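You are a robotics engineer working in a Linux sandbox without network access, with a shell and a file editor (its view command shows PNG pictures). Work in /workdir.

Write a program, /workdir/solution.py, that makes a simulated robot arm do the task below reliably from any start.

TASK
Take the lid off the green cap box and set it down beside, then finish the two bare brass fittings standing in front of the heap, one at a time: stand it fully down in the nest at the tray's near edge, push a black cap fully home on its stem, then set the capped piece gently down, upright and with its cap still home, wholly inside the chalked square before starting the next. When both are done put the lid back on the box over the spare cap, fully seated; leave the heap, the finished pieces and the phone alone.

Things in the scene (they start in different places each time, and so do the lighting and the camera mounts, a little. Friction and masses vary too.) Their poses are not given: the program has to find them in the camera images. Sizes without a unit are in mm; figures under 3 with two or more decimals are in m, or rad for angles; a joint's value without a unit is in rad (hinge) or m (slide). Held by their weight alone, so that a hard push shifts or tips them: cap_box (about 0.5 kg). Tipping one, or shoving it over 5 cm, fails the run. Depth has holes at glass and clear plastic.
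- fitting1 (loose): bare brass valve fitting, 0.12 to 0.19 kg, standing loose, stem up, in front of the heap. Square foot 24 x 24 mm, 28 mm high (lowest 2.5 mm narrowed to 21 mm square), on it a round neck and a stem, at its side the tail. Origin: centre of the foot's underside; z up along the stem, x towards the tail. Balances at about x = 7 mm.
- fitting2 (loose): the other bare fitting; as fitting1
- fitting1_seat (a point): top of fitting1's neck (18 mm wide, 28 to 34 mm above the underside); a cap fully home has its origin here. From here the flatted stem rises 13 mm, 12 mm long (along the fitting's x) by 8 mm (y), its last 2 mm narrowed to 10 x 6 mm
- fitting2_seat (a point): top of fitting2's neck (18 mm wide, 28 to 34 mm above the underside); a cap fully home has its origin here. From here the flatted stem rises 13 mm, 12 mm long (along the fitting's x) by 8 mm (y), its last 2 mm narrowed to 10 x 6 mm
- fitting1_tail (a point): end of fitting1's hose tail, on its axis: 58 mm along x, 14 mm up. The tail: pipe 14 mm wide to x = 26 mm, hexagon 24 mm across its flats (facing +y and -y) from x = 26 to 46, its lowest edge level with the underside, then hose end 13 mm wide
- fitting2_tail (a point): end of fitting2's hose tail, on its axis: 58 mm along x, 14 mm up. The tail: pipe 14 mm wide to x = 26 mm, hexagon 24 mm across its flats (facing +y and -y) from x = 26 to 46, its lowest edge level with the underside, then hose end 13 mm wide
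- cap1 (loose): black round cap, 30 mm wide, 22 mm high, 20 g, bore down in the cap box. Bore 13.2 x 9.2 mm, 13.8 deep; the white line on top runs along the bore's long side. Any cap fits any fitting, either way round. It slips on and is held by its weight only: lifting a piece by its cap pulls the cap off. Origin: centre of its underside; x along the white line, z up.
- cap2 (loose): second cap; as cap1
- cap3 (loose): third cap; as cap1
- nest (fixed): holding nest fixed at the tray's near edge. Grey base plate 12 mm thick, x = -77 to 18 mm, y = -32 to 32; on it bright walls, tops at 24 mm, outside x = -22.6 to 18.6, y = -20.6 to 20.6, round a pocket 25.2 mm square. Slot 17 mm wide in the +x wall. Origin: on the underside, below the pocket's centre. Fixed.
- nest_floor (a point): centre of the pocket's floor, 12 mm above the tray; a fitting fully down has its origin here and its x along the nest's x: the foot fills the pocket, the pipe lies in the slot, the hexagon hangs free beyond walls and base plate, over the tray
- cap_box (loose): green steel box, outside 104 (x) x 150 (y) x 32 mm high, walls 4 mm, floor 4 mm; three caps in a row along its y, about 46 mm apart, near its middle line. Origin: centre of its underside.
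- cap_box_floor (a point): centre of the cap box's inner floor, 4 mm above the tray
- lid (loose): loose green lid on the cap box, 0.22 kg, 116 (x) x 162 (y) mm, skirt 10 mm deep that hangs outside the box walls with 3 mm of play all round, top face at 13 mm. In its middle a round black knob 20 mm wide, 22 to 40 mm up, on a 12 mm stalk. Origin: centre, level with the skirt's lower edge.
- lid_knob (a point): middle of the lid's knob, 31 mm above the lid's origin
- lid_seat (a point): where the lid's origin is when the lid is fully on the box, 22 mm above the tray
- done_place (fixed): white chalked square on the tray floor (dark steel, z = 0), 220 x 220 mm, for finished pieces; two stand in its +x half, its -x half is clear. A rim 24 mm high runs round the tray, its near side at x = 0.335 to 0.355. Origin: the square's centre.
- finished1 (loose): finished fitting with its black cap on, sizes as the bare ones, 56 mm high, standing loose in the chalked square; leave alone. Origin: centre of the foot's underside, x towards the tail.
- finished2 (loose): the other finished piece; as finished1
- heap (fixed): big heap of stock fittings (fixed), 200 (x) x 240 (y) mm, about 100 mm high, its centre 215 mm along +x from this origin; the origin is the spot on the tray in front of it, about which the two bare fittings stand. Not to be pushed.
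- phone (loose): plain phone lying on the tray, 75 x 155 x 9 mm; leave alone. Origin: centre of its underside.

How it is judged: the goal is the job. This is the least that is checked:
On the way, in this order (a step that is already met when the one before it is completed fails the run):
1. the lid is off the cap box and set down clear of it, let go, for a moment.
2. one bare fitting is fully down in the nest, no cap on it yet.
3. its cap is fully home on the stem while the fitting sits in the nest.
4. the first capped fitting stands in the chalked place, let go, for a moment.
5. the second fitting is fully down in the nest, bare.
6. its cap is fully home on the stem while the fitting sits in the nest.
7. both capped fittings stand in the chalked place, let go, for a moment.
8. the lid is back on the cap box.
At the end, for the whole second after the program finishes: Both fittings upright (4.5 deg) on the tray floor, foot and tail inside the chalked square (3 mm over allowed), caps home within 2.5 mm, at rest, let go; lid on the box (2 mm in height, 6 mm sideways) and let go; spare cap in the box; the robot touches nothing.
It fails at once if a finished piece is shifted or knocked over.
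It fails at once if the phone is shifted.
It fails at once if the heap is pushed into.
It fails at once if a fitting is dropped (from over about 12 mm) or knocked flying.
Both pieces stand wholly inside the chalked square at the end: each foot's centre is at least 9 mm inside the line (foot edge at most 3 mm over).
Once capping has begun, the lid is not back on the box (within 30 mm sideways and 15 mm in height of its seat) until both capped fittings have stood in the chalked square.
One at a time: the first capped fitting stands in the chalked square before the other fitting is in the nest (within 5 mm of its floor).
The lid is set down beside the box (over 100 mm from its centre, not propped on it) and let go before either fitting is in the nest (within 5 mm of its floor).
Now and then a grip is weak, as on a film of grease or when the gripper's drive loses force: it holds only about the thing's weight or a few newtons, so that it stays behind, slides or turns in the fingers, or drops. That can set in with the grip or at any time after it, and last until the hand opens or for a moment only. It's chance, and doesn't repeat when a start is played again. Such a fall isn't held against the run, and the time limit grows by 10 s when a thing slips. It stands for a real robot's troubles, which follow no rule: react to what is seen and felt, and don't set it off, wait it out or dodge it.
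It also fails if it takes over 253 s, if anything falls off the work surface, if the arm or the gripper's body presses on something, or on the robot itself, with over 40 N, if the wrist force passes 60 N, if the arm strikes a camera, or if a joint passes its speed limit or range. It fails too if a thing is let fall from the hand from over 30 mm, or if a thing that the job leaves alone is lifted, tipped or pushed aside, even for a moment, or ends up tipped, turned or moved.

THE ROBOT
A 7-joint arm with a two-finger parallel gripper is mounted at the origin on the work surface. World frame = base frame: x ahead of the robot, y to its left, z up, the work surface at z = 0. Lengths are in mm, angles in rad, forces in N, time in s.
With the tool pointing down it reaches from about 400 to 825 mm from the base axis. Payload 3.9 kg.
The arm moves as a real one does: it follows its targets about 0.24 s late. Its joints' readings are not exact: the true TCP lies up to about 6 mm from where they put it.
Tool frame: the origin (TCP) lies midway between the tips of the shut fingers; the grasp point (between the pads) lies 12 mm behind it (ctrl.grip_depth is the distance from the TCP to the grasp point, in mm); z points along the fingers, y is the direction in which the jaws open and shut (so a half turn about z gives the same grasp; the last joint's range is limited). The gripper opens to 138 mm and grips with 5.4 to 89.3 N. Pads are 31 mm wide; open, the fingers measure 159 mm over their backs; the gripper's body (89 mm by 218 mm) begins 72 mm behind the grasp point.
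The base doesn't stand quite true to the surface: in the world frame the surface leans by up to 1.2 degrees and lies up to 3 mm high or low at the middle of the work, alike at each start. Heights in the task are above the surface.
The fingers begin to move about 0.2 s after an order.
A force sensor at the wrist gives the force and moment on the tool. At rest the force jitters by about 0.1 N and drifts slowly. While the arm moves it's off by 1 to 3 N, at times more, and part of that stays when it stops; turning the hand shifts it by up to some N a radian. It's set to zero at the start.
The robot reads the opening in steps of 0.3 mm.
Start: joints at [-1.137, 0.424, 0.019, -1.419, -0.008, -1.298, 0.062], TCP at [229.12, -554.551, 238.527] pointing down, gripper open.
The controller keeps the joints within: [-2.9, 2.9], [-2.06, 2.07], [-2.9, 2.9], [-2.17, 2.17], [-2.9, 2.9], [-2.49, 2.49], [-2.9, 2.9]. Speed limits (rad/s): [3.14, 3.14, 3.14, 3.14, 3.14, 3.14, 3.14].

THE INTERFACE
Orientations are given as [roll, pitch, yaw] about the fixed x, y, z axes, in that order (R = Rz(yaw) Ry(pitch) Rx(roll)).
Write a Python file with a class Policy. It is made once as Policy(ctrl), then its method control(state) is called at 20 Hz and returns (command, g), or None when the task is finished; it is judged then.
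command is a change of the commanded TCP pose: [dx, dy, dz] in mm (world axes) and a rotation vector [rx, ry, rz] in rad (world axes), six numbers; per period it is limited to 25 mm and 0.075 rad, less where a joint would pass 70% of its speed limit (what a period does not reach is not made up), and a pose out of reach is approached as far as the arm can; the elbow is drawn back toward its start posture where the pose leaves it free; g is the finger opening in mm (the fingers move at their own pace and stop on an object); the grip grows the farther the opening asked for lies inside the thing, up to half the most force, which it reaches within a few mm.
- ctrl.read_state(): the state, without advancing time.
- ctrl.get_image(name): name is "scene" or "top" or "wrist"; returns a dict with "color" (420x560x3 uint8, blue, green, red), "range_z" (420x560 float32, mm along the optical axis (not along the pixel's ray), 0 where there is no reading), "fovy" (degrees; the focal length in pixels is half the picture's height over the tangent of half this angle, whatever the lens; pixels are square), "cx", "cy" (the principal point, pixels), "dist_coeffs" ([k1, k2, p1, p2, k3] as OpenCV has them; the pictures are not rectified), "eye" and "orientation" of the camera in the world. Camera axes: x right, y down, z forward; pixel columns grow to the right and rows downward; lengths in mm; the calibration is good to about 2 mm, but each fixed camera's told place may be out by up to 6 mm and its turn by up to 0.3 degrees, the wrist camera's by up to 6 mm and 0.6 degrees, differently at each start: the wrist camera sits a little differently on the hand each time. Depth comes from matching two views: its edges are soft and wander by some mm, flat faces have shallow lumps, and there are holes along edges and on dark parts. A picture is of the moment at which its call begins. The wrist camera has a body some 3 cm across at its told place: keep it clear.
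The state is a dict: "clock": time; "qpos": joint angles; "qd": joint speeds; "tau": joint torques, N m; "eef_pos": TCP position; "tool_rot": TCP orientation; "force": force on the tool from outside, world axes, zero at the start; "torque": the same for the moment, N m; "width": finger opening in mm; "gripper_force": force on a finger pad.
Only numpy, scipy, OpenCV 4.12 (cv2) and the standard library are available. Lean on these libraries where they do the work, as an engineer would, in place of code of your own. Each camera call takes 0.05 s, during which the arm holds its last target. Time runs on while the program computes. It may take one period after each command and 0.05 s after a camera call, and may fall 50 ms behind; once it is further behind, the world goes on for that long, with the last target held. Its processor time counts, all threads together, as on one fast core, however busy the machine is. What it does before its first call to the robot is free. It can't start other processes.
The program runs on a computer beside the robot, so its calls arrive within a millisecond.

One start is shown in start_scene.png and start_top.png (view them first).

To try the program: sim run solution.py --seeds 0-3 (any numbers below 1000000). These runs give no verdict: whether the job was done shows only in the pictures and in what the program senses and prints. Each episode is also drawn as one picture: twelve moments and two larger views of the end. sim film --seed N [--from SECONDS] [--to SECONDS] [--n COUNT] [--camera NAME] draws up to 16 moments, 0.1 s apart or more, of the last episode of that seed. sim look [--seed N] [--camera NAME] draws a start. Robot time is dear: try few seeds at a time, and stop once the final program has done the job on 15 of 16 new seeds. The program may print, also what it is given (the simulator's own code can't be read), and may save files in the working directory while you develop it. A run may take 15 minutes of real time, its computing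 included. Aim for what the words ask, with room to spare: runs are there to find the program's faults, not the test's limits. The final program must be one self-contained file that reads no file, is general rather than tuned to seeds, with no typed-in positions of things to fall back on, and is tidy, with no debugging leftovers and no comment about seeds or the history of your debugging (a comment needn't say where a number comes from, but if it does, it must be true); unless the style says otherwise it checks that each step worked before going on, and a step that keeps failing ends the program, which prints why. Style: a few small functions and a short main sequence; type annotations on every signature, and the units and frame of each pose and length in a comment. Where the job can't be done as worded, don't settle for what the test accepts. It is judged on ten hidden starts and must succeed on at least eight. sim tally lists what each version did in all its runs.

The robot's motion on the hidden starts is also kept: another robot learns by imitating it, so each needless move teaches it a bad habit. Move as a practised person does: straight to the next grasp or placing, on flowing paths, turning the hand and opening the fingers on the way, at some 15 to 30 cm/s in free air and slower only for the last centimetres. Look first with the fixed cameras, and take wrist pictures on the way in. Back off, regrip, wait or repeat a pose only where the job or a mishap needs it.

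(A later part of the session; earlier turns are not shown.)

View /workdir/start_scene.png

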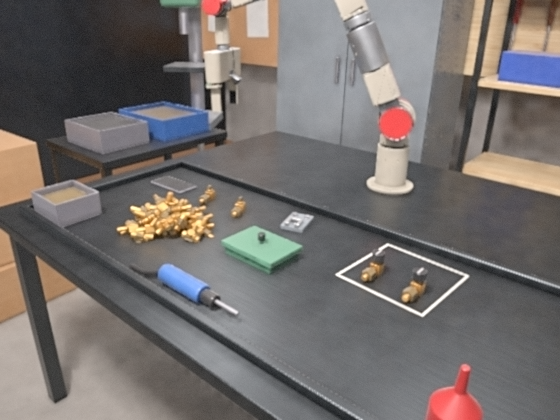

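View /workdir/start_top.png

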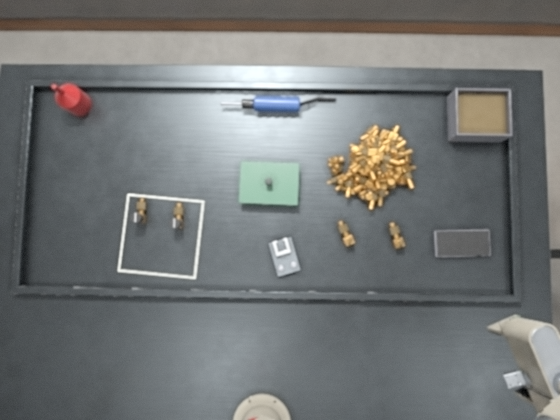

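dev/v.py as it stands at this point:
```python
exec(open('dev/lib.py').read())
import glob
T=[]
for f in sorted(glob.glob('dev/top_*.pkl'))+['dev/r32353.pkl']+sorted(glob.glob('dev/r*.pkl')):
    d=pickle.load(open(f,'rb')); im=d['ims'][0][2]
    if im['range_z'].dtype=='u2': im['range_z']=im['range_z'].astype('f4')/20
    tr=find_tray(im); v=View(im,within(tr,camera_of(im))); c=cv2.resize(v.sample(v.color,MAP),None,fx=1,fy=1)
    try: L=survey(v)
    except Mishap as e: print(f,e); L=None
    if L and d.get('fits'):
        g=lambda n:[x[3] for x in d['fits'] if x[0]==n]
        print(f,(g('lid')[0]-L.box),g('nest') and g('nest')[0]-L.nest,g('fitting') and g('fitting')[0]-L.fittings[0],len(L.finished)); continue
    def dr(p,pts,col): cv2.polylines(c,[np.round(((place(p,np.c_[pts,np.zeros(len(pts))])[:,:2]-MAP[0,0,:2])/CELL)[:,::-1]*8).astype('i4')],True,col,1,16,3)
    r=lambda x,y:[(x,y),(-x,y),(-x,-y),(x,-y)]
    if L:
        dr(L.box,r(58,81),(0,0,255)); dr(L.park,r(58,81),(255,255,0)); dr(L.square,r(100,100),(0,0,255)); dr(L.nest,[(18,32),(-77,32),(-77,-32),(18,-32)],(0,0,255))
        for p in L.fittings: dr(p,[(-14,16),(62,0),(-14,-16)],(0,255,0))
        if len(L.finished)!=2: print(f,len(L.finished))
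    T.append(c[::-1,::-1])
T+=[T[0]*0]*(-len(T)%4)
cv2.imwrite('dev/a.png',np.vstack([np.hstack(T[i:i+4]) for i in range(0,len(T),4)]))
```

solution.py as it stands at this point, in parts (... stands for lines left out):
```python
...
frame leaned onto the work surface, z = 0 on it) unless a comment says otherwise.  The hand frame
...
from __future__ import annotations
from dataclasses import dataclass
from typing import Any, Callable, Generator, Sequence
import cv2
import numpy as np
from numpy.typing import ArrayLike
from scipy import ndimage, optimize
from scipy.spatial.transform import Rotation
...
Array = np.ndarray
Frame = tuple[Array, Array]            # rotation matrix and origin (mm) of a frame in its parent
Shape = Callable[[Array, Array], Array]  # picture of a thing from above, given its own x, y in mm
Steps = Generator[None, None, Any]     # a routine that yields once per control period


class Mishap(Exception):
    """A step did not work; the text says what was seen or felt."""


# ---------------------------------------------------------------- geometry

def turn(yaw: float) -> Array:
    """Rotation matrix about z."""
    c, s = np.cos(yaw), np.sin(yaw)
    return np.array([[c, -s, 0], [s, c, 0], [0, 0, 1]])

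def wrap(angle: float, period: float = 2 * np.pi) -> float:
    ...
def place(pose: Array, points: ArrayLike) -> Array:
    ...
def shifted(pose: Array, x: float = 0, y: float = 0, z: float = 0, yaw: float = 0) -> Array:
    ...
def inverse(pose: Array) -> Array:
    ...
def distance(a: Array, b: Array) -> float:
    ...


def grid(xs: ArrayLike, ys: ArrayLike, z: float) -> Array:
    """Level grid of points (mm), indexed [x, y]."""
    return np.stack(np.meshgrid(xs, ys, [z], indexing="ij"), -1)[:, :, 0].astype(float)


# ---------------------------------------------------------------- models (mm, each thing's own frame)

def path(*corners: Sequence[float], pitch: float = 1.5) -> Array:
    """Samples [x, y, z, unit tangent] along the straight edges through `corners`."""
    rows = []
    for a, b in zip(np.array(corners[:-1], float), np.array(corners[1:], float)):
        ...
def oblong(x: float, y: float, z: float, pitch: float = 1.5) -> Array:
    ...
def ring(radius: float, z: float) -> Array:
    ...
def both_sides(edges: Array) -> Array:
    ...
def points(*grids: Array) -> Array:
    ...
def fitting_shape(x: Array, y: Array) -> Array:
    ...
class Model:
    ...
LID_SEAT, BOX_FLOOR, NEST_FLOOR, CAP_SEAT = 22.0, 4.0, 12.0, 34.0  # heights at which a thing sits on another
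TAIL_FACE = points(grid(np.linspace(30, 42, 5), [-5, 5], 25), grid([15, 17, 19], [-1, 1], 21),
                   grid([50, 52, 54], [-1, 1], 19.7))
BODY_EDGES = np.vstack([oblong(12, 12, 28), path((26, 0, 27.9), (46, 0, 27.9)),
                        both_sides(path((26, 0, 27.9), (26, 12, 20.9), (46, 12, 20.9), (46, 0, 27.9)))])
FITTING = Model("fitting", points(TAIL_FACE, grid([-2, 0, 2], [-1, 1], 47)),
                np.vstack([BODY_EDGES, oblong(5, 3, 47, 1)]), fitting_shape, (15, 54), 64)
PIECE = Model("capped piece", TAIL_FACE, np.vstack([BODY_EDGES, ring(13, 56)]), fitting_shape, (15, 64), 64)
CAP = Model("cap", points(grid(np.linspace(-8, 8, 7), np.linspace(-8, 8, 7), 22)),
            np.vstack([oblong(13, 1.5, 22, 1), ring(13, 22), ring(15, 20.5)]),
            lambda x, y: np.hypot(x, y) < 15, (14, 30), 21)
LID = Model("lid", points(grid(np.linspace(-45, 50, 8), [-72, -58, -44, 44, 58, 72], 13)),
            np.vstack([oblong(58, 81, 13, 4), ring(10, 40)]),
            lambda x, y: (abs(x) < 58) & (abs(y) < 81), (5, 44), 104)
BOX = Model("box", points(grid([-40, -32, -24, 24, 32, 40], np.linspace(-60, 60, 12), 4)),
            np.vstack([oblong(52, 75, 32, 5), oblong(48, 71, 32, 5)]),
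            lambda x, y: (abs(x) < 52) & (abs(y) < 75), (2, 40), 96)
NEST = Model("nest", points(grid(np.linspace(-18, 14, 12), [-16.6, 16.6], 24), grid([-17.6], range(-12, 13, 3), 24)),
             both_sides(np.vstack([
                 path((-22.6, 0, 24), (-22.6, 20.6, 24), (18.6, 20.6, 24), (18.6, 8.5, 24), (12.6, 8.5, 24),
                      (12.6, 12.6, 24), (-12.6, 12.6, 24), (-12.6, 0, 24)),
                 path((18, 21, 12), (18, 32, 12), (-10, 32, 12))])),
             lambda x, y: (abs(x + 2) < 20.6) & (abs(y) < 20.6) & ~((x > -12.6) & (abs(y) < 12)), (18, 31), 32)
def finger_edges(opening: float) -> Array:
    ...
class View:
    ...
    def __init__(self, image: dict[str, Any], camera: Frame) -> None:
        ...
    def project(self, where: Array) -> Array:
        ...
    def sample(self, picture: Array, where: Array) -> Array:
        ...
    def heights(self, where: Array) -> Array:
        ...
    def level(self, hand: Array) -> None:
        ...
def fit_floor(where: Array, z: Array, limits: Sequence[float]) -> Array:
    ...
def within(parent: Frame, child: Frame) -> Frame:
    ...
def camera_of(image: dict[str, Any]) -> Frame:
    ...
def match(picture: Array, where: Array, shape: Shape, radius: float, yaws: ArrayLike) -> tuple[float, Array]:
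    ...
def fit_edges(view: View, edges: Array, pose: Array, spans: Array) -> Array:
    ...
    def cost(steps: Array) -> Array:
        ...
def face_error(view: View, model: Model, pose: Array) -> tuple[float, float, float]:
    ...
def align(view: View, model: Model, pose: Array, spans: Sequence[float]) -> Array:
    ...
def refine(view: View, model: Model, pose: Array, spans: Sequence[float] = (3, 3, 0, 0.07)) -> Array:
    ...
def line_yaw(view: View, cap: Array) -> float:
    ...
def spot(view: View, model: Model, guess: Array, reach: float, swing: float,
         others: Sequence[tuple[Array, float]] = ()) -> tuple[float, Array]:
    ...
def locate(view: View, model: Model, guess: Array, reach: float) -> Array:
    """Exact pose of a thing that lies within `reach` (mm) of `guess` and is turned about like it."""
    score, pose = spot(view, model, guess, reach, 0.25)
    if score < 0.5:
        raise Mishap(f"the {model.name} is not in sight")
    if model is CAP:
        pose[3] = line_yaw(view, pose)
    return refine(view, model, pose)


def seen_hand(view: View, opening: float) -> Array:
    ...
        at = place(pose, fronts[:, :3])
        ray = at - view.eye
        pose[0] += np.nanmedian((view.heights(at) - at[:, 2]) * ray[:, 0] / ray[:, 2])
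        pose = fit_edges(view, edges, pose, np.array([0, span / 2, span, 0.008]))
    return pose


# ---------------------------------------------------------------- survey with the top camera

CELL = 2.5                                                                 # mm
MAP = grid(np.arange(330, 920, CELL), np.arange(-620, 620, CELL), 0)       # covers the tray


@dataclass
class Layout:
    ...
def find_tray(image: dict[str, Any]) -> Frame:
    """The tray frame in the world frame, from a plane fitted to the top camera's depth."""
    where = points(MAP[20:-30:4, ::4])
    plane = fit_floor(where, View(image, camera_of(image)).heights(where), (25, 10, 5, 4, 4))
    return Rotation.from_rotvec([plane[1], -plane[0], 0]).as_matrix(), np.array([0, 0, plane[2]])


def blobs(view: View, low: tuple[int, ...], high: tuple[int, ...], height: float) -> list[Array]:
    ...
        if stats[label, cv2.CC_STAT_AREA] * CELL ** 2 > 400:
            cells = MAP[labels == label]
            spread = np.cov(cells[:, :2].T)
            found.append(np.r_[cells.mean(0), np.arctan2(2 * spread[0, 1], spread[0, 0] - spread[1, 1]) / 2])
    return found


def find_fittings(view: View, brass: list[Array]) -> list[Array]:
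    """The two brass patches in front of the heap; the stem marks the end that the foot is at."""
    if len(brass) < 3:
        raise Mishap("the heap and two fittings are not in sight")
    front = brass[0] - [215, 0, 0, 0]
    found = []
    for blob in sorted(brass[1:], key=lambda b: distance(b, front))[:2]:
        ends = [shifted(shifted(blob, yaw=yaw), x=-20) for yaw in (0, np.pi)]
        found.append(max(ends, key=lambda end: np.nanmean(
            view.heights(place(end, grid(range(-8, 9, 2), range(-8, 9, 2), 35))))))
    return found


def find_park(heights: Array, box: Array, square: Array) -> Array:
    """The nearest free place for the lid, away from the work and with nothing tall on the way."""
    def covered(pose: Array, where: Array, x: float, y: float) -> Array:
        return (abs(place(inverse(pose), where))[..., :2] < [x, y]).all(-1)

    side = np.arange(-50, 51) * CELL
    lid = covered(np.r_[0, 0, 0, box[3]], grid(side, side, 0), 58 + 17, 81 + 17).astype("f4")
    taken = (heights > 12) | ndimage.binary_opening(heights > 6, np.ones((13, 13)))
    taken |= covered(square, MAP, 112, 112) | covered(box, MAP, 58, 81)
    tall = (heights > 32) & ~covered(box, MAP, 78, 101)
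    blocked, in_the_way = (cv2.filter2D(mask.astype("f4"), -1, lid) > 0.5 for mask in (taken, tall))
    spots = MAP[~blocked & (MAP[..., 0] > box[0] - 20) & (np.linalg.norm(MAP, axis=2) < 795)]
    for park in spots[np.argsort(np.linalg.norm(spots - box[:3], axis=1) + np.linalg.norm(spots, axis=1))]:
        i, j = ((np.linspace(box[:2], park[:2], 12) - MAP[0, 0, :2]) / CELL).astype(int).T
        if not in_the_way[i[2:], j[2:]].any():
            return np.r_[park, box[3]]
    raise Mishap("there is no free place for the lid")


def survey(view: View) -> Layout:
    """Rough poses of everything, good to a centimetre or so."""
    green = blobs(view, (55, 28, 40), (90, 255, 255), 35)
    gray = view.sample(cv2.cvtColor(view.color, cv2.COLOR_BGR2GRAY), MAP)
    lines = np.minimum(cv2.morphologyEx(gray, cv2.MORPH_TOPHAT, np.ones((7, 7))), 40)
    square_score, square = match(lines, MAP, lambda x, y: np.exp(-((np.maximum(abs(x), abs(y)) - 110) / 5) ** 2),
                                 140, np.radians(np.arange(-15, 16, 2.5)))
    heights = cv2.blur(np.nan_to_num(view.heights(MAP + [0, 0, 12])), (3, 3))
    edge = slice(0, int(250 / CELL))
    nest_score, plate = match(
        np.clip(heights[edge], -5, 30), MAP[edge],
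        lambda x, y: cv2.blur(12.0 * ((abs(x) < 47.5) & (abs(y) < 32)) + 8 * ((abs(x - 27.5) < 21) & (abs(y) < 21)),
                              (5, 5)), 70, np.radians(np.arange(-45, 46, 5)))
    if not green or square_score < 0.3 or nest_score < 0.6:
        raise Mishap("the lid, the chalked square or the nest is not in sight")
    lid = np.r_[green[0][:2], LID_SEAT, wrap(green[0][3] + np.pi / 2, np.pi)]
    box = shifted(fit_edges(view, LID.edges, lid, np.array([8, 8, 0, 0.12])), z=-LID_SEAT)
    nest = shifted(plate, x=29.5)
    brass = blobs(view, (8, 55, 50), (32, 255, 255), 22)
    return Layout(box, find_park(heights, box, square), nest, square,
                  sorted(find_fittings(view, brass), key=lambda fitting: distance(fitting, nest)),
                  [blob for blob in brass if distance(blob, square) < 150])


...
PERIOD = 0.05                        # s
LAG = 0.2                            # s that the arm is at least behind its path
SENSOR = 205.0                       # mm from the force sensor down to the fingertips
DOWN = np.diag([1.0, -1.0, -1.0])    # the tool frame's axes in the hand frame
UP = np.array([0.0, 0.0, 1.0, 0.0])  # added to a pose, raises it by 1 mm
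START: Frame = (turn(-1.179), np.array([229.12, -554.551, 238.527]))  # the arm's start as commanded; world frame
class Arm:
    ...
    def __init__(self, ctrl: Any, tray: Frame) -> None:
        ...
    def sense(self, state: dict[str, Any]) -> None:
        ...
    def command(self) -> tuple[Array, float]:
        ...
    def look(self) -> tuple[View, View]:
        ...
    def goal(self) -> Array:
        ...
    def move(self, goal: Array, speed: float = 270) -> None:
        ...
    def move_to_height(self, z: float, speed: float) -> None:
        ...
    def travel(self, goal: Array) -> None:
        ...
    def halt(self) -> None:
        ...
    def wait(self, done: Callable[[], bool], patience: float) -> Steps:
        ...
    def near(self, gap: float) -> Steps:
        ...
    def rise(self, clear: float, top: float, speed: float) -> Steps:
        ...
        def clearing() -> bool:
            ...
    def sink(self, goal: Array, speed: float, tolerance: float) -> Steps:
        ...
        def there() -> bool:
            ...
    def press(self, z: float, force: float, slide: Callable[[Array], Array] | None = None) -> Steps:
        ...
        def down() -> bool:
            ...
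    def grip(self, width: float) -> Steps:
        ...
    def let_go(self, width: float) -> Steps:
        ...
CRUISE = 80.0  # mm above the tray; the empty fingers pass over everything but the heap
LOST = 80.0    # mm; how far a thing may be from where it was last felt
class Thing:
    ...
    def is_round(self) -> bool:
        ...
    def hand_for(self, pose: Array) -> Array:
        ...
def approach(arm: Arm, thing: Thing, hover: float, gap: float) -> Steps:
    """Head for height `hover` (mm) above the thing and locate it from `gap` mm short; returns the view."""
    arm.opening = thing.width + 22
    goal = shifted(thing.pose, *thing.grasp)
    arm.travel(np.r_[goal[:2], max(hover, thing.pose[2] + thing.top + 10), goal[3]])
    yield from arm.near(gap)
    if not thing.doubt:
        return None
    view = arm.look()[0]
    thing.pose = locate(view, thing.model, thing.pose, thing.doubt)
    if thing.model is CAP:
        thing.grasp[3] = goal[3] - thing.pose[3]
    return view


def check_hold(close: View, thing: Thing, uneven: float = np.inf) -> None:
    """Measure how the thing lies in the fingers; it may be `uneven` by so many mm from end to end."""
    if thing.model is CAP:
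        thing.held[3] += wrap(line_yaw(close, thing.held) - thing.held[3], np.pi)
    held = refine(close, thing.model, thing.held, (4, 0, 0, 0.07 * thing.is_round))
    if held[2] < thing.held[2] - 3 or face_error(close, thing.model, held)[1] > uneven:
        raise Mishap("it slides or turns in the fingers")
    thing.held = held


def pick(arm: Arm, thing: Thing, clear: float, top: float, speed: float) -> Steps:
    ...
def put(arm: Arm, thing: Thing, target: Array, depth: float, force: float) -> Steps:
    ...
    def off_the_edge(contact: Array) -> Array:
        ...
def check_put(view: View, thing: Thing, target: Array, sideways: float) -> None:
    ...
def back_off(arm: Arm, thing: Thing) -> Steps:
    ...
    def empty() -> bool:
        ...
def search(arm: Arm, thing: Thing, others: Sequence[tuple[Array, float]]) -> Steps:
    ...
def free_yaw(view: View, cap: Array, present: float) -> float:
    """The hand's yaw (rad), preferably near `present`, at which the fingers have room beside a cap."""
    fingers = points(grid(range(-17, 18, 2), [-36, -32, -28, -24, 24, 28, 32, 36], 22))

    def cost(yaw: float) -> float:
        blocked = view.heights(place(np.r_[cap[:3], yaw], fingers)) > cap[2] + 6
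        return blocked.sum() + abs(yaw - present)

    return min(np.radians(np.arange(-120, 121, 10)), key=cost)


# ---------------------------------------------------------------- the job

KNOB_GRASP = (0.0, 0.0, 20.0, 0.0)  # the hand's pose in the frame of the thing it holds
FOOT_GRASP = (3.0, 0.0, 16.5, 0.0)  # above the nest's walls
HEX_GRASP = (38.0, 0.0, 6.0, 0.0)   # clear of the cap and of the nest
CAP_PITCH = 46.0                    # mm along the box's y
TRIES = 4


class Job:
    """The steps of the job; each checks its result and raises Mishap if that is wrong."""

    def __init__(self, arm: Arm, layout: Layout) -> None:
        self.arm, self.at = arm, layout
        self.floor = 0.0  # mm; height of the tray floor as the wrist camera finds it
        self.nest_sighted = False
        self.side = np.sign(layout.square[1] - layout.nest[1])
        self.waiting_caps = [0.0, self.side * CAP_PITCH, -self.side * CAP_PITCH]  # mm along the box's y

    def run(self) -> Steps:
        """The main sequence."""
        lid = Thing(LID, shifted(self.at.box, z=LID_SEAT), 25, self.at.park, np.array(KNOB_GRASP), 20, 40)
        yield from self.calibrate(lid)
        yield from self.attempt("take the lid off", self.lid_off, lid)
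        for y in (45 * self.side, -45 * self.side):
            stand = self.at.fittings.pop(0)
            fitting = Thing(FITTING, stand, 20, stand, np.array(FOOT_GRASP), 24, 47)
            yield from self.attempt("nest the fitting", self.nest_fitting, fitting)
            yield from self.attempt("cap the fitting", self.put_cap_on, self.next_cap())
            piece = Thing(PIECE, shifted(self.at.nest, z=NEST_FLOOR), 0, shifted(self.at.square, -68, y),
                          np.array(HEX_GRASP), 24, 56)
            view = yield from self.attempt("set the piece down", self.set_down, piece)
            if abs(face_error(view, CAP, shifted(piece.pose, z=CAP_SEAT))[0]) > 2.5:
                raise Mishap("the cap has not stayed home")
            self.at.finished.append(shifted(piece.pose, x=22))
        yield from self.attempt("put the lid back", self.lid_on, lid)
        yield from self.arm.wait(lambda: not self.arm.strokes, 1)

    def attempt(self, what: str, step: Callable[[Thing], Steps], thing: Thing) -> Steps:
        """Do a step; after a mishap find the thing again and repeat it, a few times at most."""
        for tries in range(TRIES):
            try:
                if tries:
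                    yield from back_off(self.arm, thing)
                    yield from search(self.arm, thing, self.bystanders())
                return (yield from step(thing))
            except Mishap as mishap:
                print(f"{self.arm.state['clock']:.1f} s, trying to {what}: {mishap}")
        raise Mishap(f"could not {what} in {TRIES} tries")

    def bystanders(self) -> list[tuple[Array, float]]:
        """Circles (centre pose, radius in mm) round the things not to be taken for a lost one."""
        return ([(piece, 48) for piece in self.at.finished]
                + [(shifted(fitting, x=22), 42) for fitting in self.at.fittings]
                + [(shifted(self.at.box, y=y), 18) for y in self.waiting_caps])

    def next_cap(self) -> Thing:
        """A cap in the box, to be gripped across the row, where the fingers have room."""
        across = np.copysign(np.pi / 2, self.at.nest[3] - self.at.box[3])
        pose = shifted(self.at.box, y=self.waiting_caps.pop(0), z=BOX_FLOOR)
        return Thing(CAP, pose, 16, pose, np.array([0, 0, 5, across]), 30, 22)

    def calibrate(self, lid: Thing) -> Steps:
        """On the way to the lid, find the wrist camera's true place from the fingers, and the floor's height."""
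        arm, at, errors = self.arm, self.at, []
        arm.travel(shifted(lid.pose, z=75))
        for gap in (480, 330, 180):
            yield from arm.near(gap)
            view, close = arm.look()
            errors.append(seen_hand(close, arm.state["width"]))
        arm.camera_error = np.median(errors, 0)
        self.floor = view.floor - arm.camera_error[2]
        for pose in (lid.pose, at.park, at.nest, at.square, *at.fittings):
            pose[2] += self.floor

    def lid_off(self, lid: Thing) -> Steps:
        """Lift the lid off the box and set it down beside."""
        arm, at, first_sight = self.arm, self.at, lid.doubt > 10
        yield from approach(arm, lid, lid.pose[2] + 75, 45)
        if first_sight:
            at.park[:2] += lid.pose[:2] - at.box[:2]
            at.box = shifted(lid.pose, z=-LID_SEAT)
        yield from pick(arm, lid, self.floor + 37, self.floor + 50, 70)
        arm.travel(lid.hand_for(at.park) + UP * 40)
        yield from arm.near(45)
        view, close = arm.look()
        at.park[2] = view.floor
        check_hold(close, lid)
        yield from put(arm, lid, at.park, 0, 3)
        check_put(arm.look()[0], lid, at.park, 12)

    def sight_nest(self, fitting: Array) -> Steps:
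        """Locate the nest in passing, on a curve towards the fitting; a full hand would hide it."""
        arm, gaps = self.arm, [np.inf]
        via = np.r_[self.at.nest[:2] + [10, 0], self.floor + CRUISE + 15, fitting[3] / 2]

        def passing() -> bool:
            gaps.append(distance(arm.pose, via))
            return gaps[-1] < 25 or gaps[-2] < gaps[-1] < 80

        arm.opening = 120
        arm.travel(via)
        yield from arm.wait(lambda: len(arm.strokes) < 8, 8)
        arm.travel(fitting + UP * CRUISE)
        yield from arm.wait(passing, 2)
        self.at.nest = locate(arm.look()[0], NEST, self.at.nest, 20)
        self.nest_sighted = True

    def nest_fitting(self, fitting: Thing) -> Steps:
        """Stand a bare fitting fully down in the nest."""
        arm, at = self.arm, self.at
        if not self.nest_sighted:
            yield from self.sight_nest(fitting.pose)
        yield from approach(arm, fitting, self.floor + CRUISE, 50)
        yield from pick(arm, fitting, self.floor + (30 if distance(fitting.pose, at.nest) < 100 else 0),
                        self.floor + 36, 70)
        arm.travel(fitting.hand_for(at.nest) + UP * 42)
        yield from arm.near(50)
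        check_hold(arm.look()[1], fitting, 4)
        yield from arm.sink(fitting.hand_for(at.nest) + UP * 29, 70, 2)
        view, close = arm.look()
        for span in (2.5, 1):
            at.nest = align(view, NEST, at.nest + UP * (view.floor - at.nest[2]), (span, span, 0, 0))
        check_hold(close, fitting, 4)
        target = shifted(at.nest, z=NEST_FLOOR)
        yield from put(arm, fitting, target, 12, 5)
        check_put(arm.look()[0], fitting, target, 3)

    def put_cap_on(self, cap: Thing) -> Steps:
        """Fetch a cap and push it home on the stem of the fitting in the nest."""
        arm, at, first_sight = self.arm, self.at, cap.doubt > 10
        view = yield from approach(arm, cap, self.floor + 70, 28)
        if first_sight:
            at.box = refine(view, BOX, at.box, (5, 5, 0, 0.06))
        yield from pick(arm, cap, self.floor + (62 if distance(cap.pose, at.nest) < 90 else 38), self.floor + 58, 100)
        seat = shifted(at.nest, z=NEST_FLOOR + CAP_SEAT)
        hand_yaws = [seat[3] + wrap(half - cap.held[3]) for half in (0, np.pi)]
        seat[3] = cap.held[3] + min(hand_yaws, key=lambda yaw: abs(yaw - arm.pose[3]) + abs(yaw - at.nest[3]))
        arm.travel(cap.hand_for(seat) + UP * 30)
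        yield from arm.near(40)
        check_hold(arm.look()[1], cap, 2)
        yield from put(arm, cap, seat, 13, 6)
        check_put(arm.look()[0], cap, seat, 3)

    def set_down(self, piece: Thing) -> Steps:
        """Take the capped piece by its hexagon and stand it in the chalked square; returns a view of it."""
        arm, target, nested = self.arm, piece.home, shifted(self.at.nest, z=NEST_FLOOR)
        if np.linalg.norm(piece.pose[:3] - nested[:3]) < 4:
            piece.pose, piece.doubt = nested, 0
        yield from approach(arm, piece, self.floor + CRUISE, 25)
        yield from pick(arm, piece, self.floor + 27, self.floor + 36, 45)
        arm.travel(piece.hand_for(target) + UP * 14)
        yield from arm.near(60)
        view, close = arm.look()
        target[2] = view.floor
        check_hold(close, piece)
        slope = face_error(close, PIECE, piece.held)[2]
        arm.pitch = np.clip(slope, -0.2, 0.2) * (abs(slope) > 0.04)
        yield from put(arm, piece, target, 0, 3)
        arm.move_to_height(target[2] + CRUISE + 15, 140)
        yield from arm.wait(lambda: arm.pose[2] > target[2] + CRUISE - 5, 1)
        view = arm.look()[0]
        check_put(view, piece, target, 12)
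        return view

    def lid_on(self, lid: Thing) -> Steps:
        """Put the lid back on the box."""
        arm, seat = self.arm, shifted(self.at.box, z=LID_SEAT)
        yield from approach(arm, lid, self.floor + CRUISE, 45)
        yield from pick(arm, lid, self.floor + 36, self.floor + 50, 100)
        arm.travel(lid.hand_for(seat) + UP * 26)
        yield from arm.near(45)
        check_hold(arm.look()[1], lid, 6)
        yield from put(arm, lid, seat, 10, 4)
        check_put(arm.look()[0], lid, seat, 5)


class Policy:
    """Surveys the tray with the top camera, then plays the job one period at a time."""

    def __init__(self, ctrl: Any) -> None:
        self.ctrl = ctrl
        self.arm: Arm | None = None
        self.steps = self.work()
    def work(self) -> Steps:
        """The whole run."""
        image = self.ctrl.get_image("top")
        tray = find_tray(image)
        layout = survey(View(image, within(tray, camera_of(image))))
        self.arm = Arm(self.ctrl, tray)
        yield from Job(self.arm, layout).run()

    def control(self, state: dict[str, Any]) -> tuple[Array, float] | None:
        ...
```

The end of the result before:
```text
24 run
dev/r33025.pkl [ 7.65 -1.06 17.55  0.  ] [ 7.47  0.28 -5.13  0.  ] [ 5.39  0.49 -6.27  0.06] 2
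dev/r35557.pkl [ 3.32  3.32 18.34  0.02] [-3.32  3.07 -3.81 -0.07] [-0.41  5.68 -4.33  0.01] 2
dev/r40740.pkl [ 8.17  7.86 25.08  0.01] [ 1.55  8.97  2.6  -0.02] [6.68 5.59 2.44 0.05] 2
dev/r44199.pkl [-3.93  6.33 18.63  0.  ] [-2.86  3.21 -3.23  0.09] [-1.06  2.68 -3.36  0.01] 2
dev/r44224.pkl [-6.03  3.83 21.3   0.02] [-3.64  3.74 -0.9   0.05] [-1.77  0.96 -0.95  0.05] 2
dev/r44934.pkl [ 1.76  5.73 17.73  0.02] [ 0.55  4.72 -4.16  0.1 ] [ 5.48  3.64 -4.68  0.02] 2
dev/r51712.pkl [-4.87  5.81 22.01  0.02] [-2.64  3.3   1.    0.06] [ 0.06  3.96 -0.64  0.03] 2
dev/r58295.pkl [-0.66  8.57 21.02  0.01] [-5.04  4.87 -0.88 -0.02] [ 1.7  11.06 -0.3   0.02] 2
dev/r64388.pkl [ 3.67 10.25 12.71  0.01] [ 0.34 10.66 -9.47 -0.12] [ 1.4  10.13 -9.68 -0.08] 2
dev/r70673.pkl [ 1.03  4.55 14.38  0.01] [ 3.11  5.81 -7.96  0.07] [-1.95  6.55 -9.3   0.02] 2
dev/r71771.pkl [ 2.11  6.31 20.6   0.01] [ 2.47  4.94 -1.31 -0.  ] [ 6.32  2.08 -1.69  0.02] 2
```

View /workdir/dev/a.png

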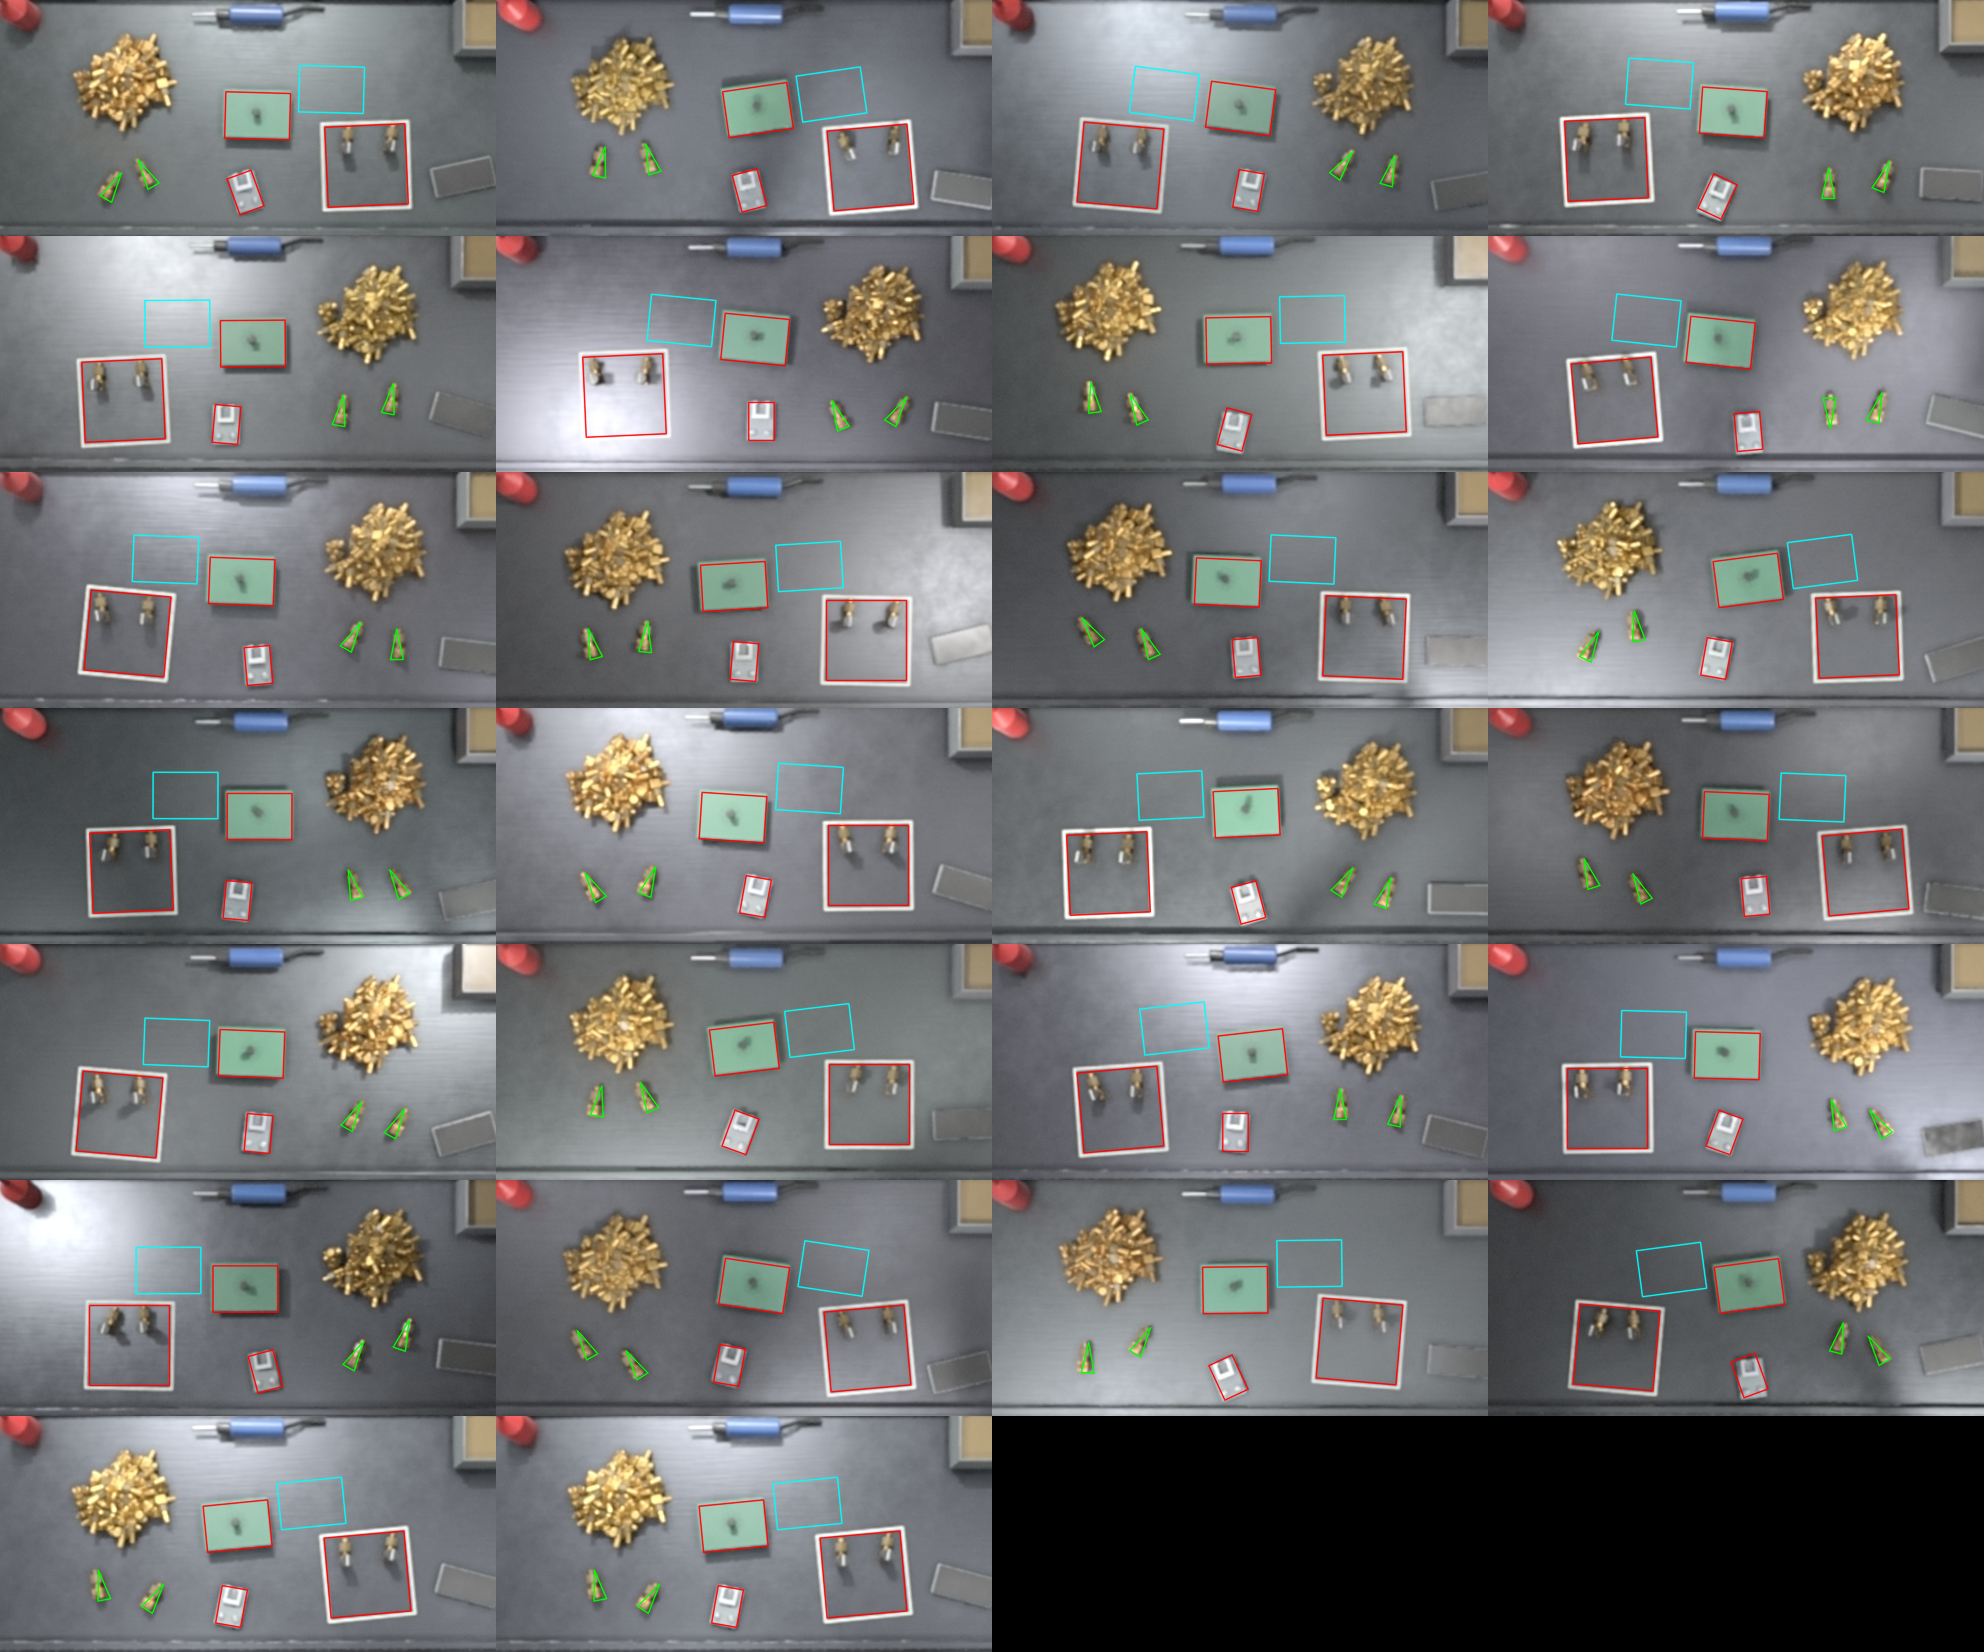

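```bash
cd /workdir; python3 - <<'E'
s=open('solution.py').read()
def R(a,b):
    global s
    assert s.count(a)>=1,a
    s=s.replace(a,b)
def B(a,b,new):
    global s
    i=s.index(a); j=s.index(b,i); s=s[:i]+new+s[j:]
B("def find_fittings","def find_park",'''def find_fittings(brass: list[Array]) -> list[Array]:
    """The two brass patches in front of the heap, taken to point their tails at it until seen closer."""
    if len(brass) < 3:
        raise Mishap("the heap and two fittings are not in sight")
    front = brass[0] - [215, 0, 0, 0]
    return [shifted(blob, x=-20) for blob in sorted(brass[1:], key=lambda blob: distance(blob, front))[:2]]


def find_square(view: View) -> tuple[float, Array]:
    """Score and pose of the chalked square."""
    gray = view.sample(cv2.cvtColor(view.color, cv2.COLOR_BGR2GRAY), MAP)
    lines = np.minimum(cv2.morphologyEx(gray, cv2.MORPH_TOPHAT, np.ones((7, 7))), 40)
    return match(lines, MAP, lambda x, y: np.exp(-((np.maximum(abs(x), abs(y)) - 110) / 5) ** 2), 140,
                 np.radians(np.arange(-15, 16, 2.5)))


def find_nest(view: View, heights: Array) -> Array:
    """The nest, by the relief of its plate and walls near the tray's edge, then by the plate's outline."""
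    def relief(x: Array, y: Array) -> Array:
        plate, walls = (abs(x) < 47.5) & (abs(y) < 32), (abs(x - 27.5) < 21) & (abs(y) < 21)
        return cv2.blur(12.0 * plate + 8.0 * walls, (5, 5))

    rows = round(250 / CELL)
    score, plate = match(np.clip(heights[:rows], -5, 30), MAP[:rows], relief, 70, np.radians(np.arange(-45, 46, 5)))
    if score < 0.6:
        raise Mishap("the nest is not in sight")
    return shifted(fit_edges(view, oblong(47.5, 32, 12, 3), plate, np.array([6, 6, 0, 0.22])), x=29.5)


''')
B("def survey","# ------------------",'''def survey(ctrl: Any) -> tuple[Frame, Layout]:
    """The tray frame and the rough poses of everything in it, good to a centimetre or so."""
    image = ctrl.get_image("top")
    tray = find_tray(image)
    view = View(image, within(tray, camera_of(image)))
    score, square = find_square(view)
    if score < 0.5:  # glare hides the chalk from above
        image = ctrl.get_image("scene")
        score, square = find_square(View(image, within(find_tray(image), camera_of(image))))
    green, brass = blobs(view, (55, 28, 40), (90, 255, 255), 35), blobs(view, (8, 55, 50), (32, 255, 255), 22)
    if not green or score < 0.3:
        raise Mishap("the lid or the chalked square is not in sight")
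    lid = np.r_[green[0][:2], LID_SEAT, wrap(green[0][3] + np.pi / 2, np.pi)]
    box = shifted(fit_edges(view, LID.edges, lid, np.array([8, 8, 0, 0.12])), z=-LID_SEAT)
    heights = cv2.blur(np.nan_to_num(view.heights(MAP + [0, 0, 12])), (3, 3))
    nest = find_nest(view, heights)
    return tray, Layout(box, find_park(heights, box, square), nest, square,
                        sorted(find_fittings(brass), key=lambda fitting: distance(fitting, nest)),
                        [blob for blob in brass if distance(blob, square) < 150])


''')
B('        image = self.ctrl.get_image("top")','        self.arm = Arm(','        tray, layout = survey(self.ctrl)\n')
R("survey with the top camera","survey with the fixed cameras"); R("fitted to the top camera's depth","fitted to a fixed camera's depth"); R("Surveys the tray with the top camera,","Surveys the tray,")
R("reach, 0.25)","reach, 0.33)")
R('''    if thing.model is CAP:
        thing.grasp[3] = goal[3]''','''    if view.heights(place(thing.pose, [[0, 0, thing.top]]))[0] < thing.pose[2] + thing.top - 7:
        raise Mishap(f"the {thing.model.name} has fallen over, or is not the way round it seemed")
    if thing.model is CAP:
        thing.grasp[3] = goal[3]''')
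open('solution.py','w').write(s)
E
cat > dev/v.py <<'E'
exec(open('dev/lib.py').read())
import glob
class C:
    def __init__(s,im): s.im=im
    def get_image(s,n): return s.im
S=[]
for f in sorted(glob.glob('dev/top_*.pkl'))+sorted(glob.glob('dev/r*.pkl')):
    d=pickle.load(open(f,'rb')); im=d['ims'][0][2]
    if im['range_z'].dtype=='u2': im['range_z']=im['range_z'].astype('f4')/20
    tr,L=survey(C(im)); S.append(find_square(View(im,within(tr,camera_of(im))))[0])
    g=lambda n:[x[3] for x in d.get('fits',[]) if x[0]==n]
    if g('nest'): print(g('nest')[0]-L.nest)
print(np.sort(S))
for i in range(4):
    d=pickle.load(open(f'dev/s{i}.pkl','rb')); print([find_square(View(d[n],within(find_tray(d[n]),camera_of(d[n])))) for n in('top','scene')])
E
python3 dev/v.py; cat solution.py dev/wrap.py > dev/t.py; sim run dev/t.py --seeds 4-7,11 | grep -v drawn
```

```text
[ 5.37 -2.58 -5.13 -0.01]
[ 1.45  1.8  -3.81  0.01]
[6.12 4.97 2.6  0.01]
[-3.84  4.13 -3.23  0.01]
[-7.09  0.66 -0.9   0.02]
[-0.51  5.15 -4.16  0.02]
[-3.85  2.41  1.    0.03]
[-0.31  7.6  -0.88  0.01]
[ 1.09  9.92 -9.47  0.  ]
[-0.92  2.65 -7.96  0.01]
[ 1.7   5.16 -1.31  0.02]
[0.7  0.7  0.7  0.73 0.73 0.74 0.74 0.74 0.75 0.76 0.76 0.76 0.76 0.76 0.78 0.78 0.78 0.78 0.78 0.78 0.78 0.79 0.79 0.79 0.79 0.79 0.8  0.8  0.8  0.8  0.8  0.8  0.82 0.83 0.84 0.85]
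[(0.7929527163505554, array([522.5, 300. ,   0. ,   0. ])), (0.7114488482475281, array([505. , 292.5,   0. ,   0. ]))]
[(0.7830306887626648, array([ 502.5 , -307.5 ,    0.  ,   -0.04])), (0.6622705459594727, array([ 512.5 , -295.  ,    0.  ,   -0.04]))]
[(0.7840341925621033, array([ 492.5 , -302.5 ,    0.  ,   -0.04])), (0.6648082733154297, array([ 502.5 , -312.5 ,    0.  ,   -0.04]))]
[(0.7044829726219177, array([512.5 , 315.  ,   0.  ,  -0.04])), (0.6937727332115173, array([500.  , 315.  ,   0.  ,  -0.04]))]
seed 4: ran (68.07 s, 0.17 s of it while the program computed)
  peaks (forces smoothed over 0.04 s; joint_speed as a share of its limit): {'wrist_N': 15.34, 'joint_speed': 0.38}
  printed:
    tag 35557
seed 5: ran (68.53 s, 0.08 s of it while the program computed)
  peaks (forces smoothed over 0.04 s; joint_speed as a share of its limit): {'wrist_N': 15.15, 'joint_speed': 0.38}
  printed:
      put fitti [ 0.32 -1.34 -0.29  0.48] slope 0.5 felt [ 0.09 -0.17 -0.47]
      put cappe [-0.16  1.49 -0.51 -1.97] slope 0.5 felt [-0.1   0.45 -0.28]
      put cappe [-0.31  1.3  -0.31 -1.84] slope 0.9 felt [-0.11  0.36 -0.28]
    tag 44934
seed 6: ran (71.79 s, 0.09 s of it while the program computed)
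  peaks (forces smoothed over 0.04 s; joint_speed as a share of its limit): {'wrist_N': 17.23, 'joint_speed': 0.4}
  printed:
      put cap [ 1.28  0.23  0.26 -0.19] slope 0.1 felt [ 0.26 -0.08  0.13]
      held cap [ 0.44  0.   -2.45  2.08] [-0.    0.44  0.01]
    64.5 s, picking the lid: the grip has gone weak
      weak (14.54, 22) (65.29, 25) 95
    tag 71771
seed 7: ran (67.14 s, 0.09 s of it while the program computed)
  peaks (forces smoothed over 0.04 s; joint_speed as a share of its limit): {'wrist_N': 14.48, 'joint_speed': 0.38}
  printed:
      held cappe [-36.75   0.    -6.42   0.  ] [-0.31  2.98  0.08]
      held cappe [-37.35   0.    -6.39   0.  ] [-0.07  2.89  0.07]
      put cappe [ 0.95  0.86 -0.43 -2.21] slope 0.7 felt [-1.11 -0.36 -0.03]
      put cappe [ 0.69  1.12 -0.44 -1.93] slope 0.1 felt [-0.14 -0.64 -0.43]
      weak (28.79, 36) (29.09, 36) 7
    tag 32353
seed 11: ran (70.08 s, 0.12 s of it while the program computed)
  peaks (forces smoothed over 0.04 s; joint_speed as a share of its limit): {'wrist_N': 14.33, 'joint_speed': 0.4}
  printed:
    48.3 s, picking the cap: the grip has gone weak
      put cappe [-1.23  0.73 -0.53 -0.6 ] slope 1.1 felt [-0.07 -0.59 -0.27]
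      slid at 67.0 for 1 ticks
      weak (48.33, 4) (48.38, 2) 2
    tag 40740
5 run
```

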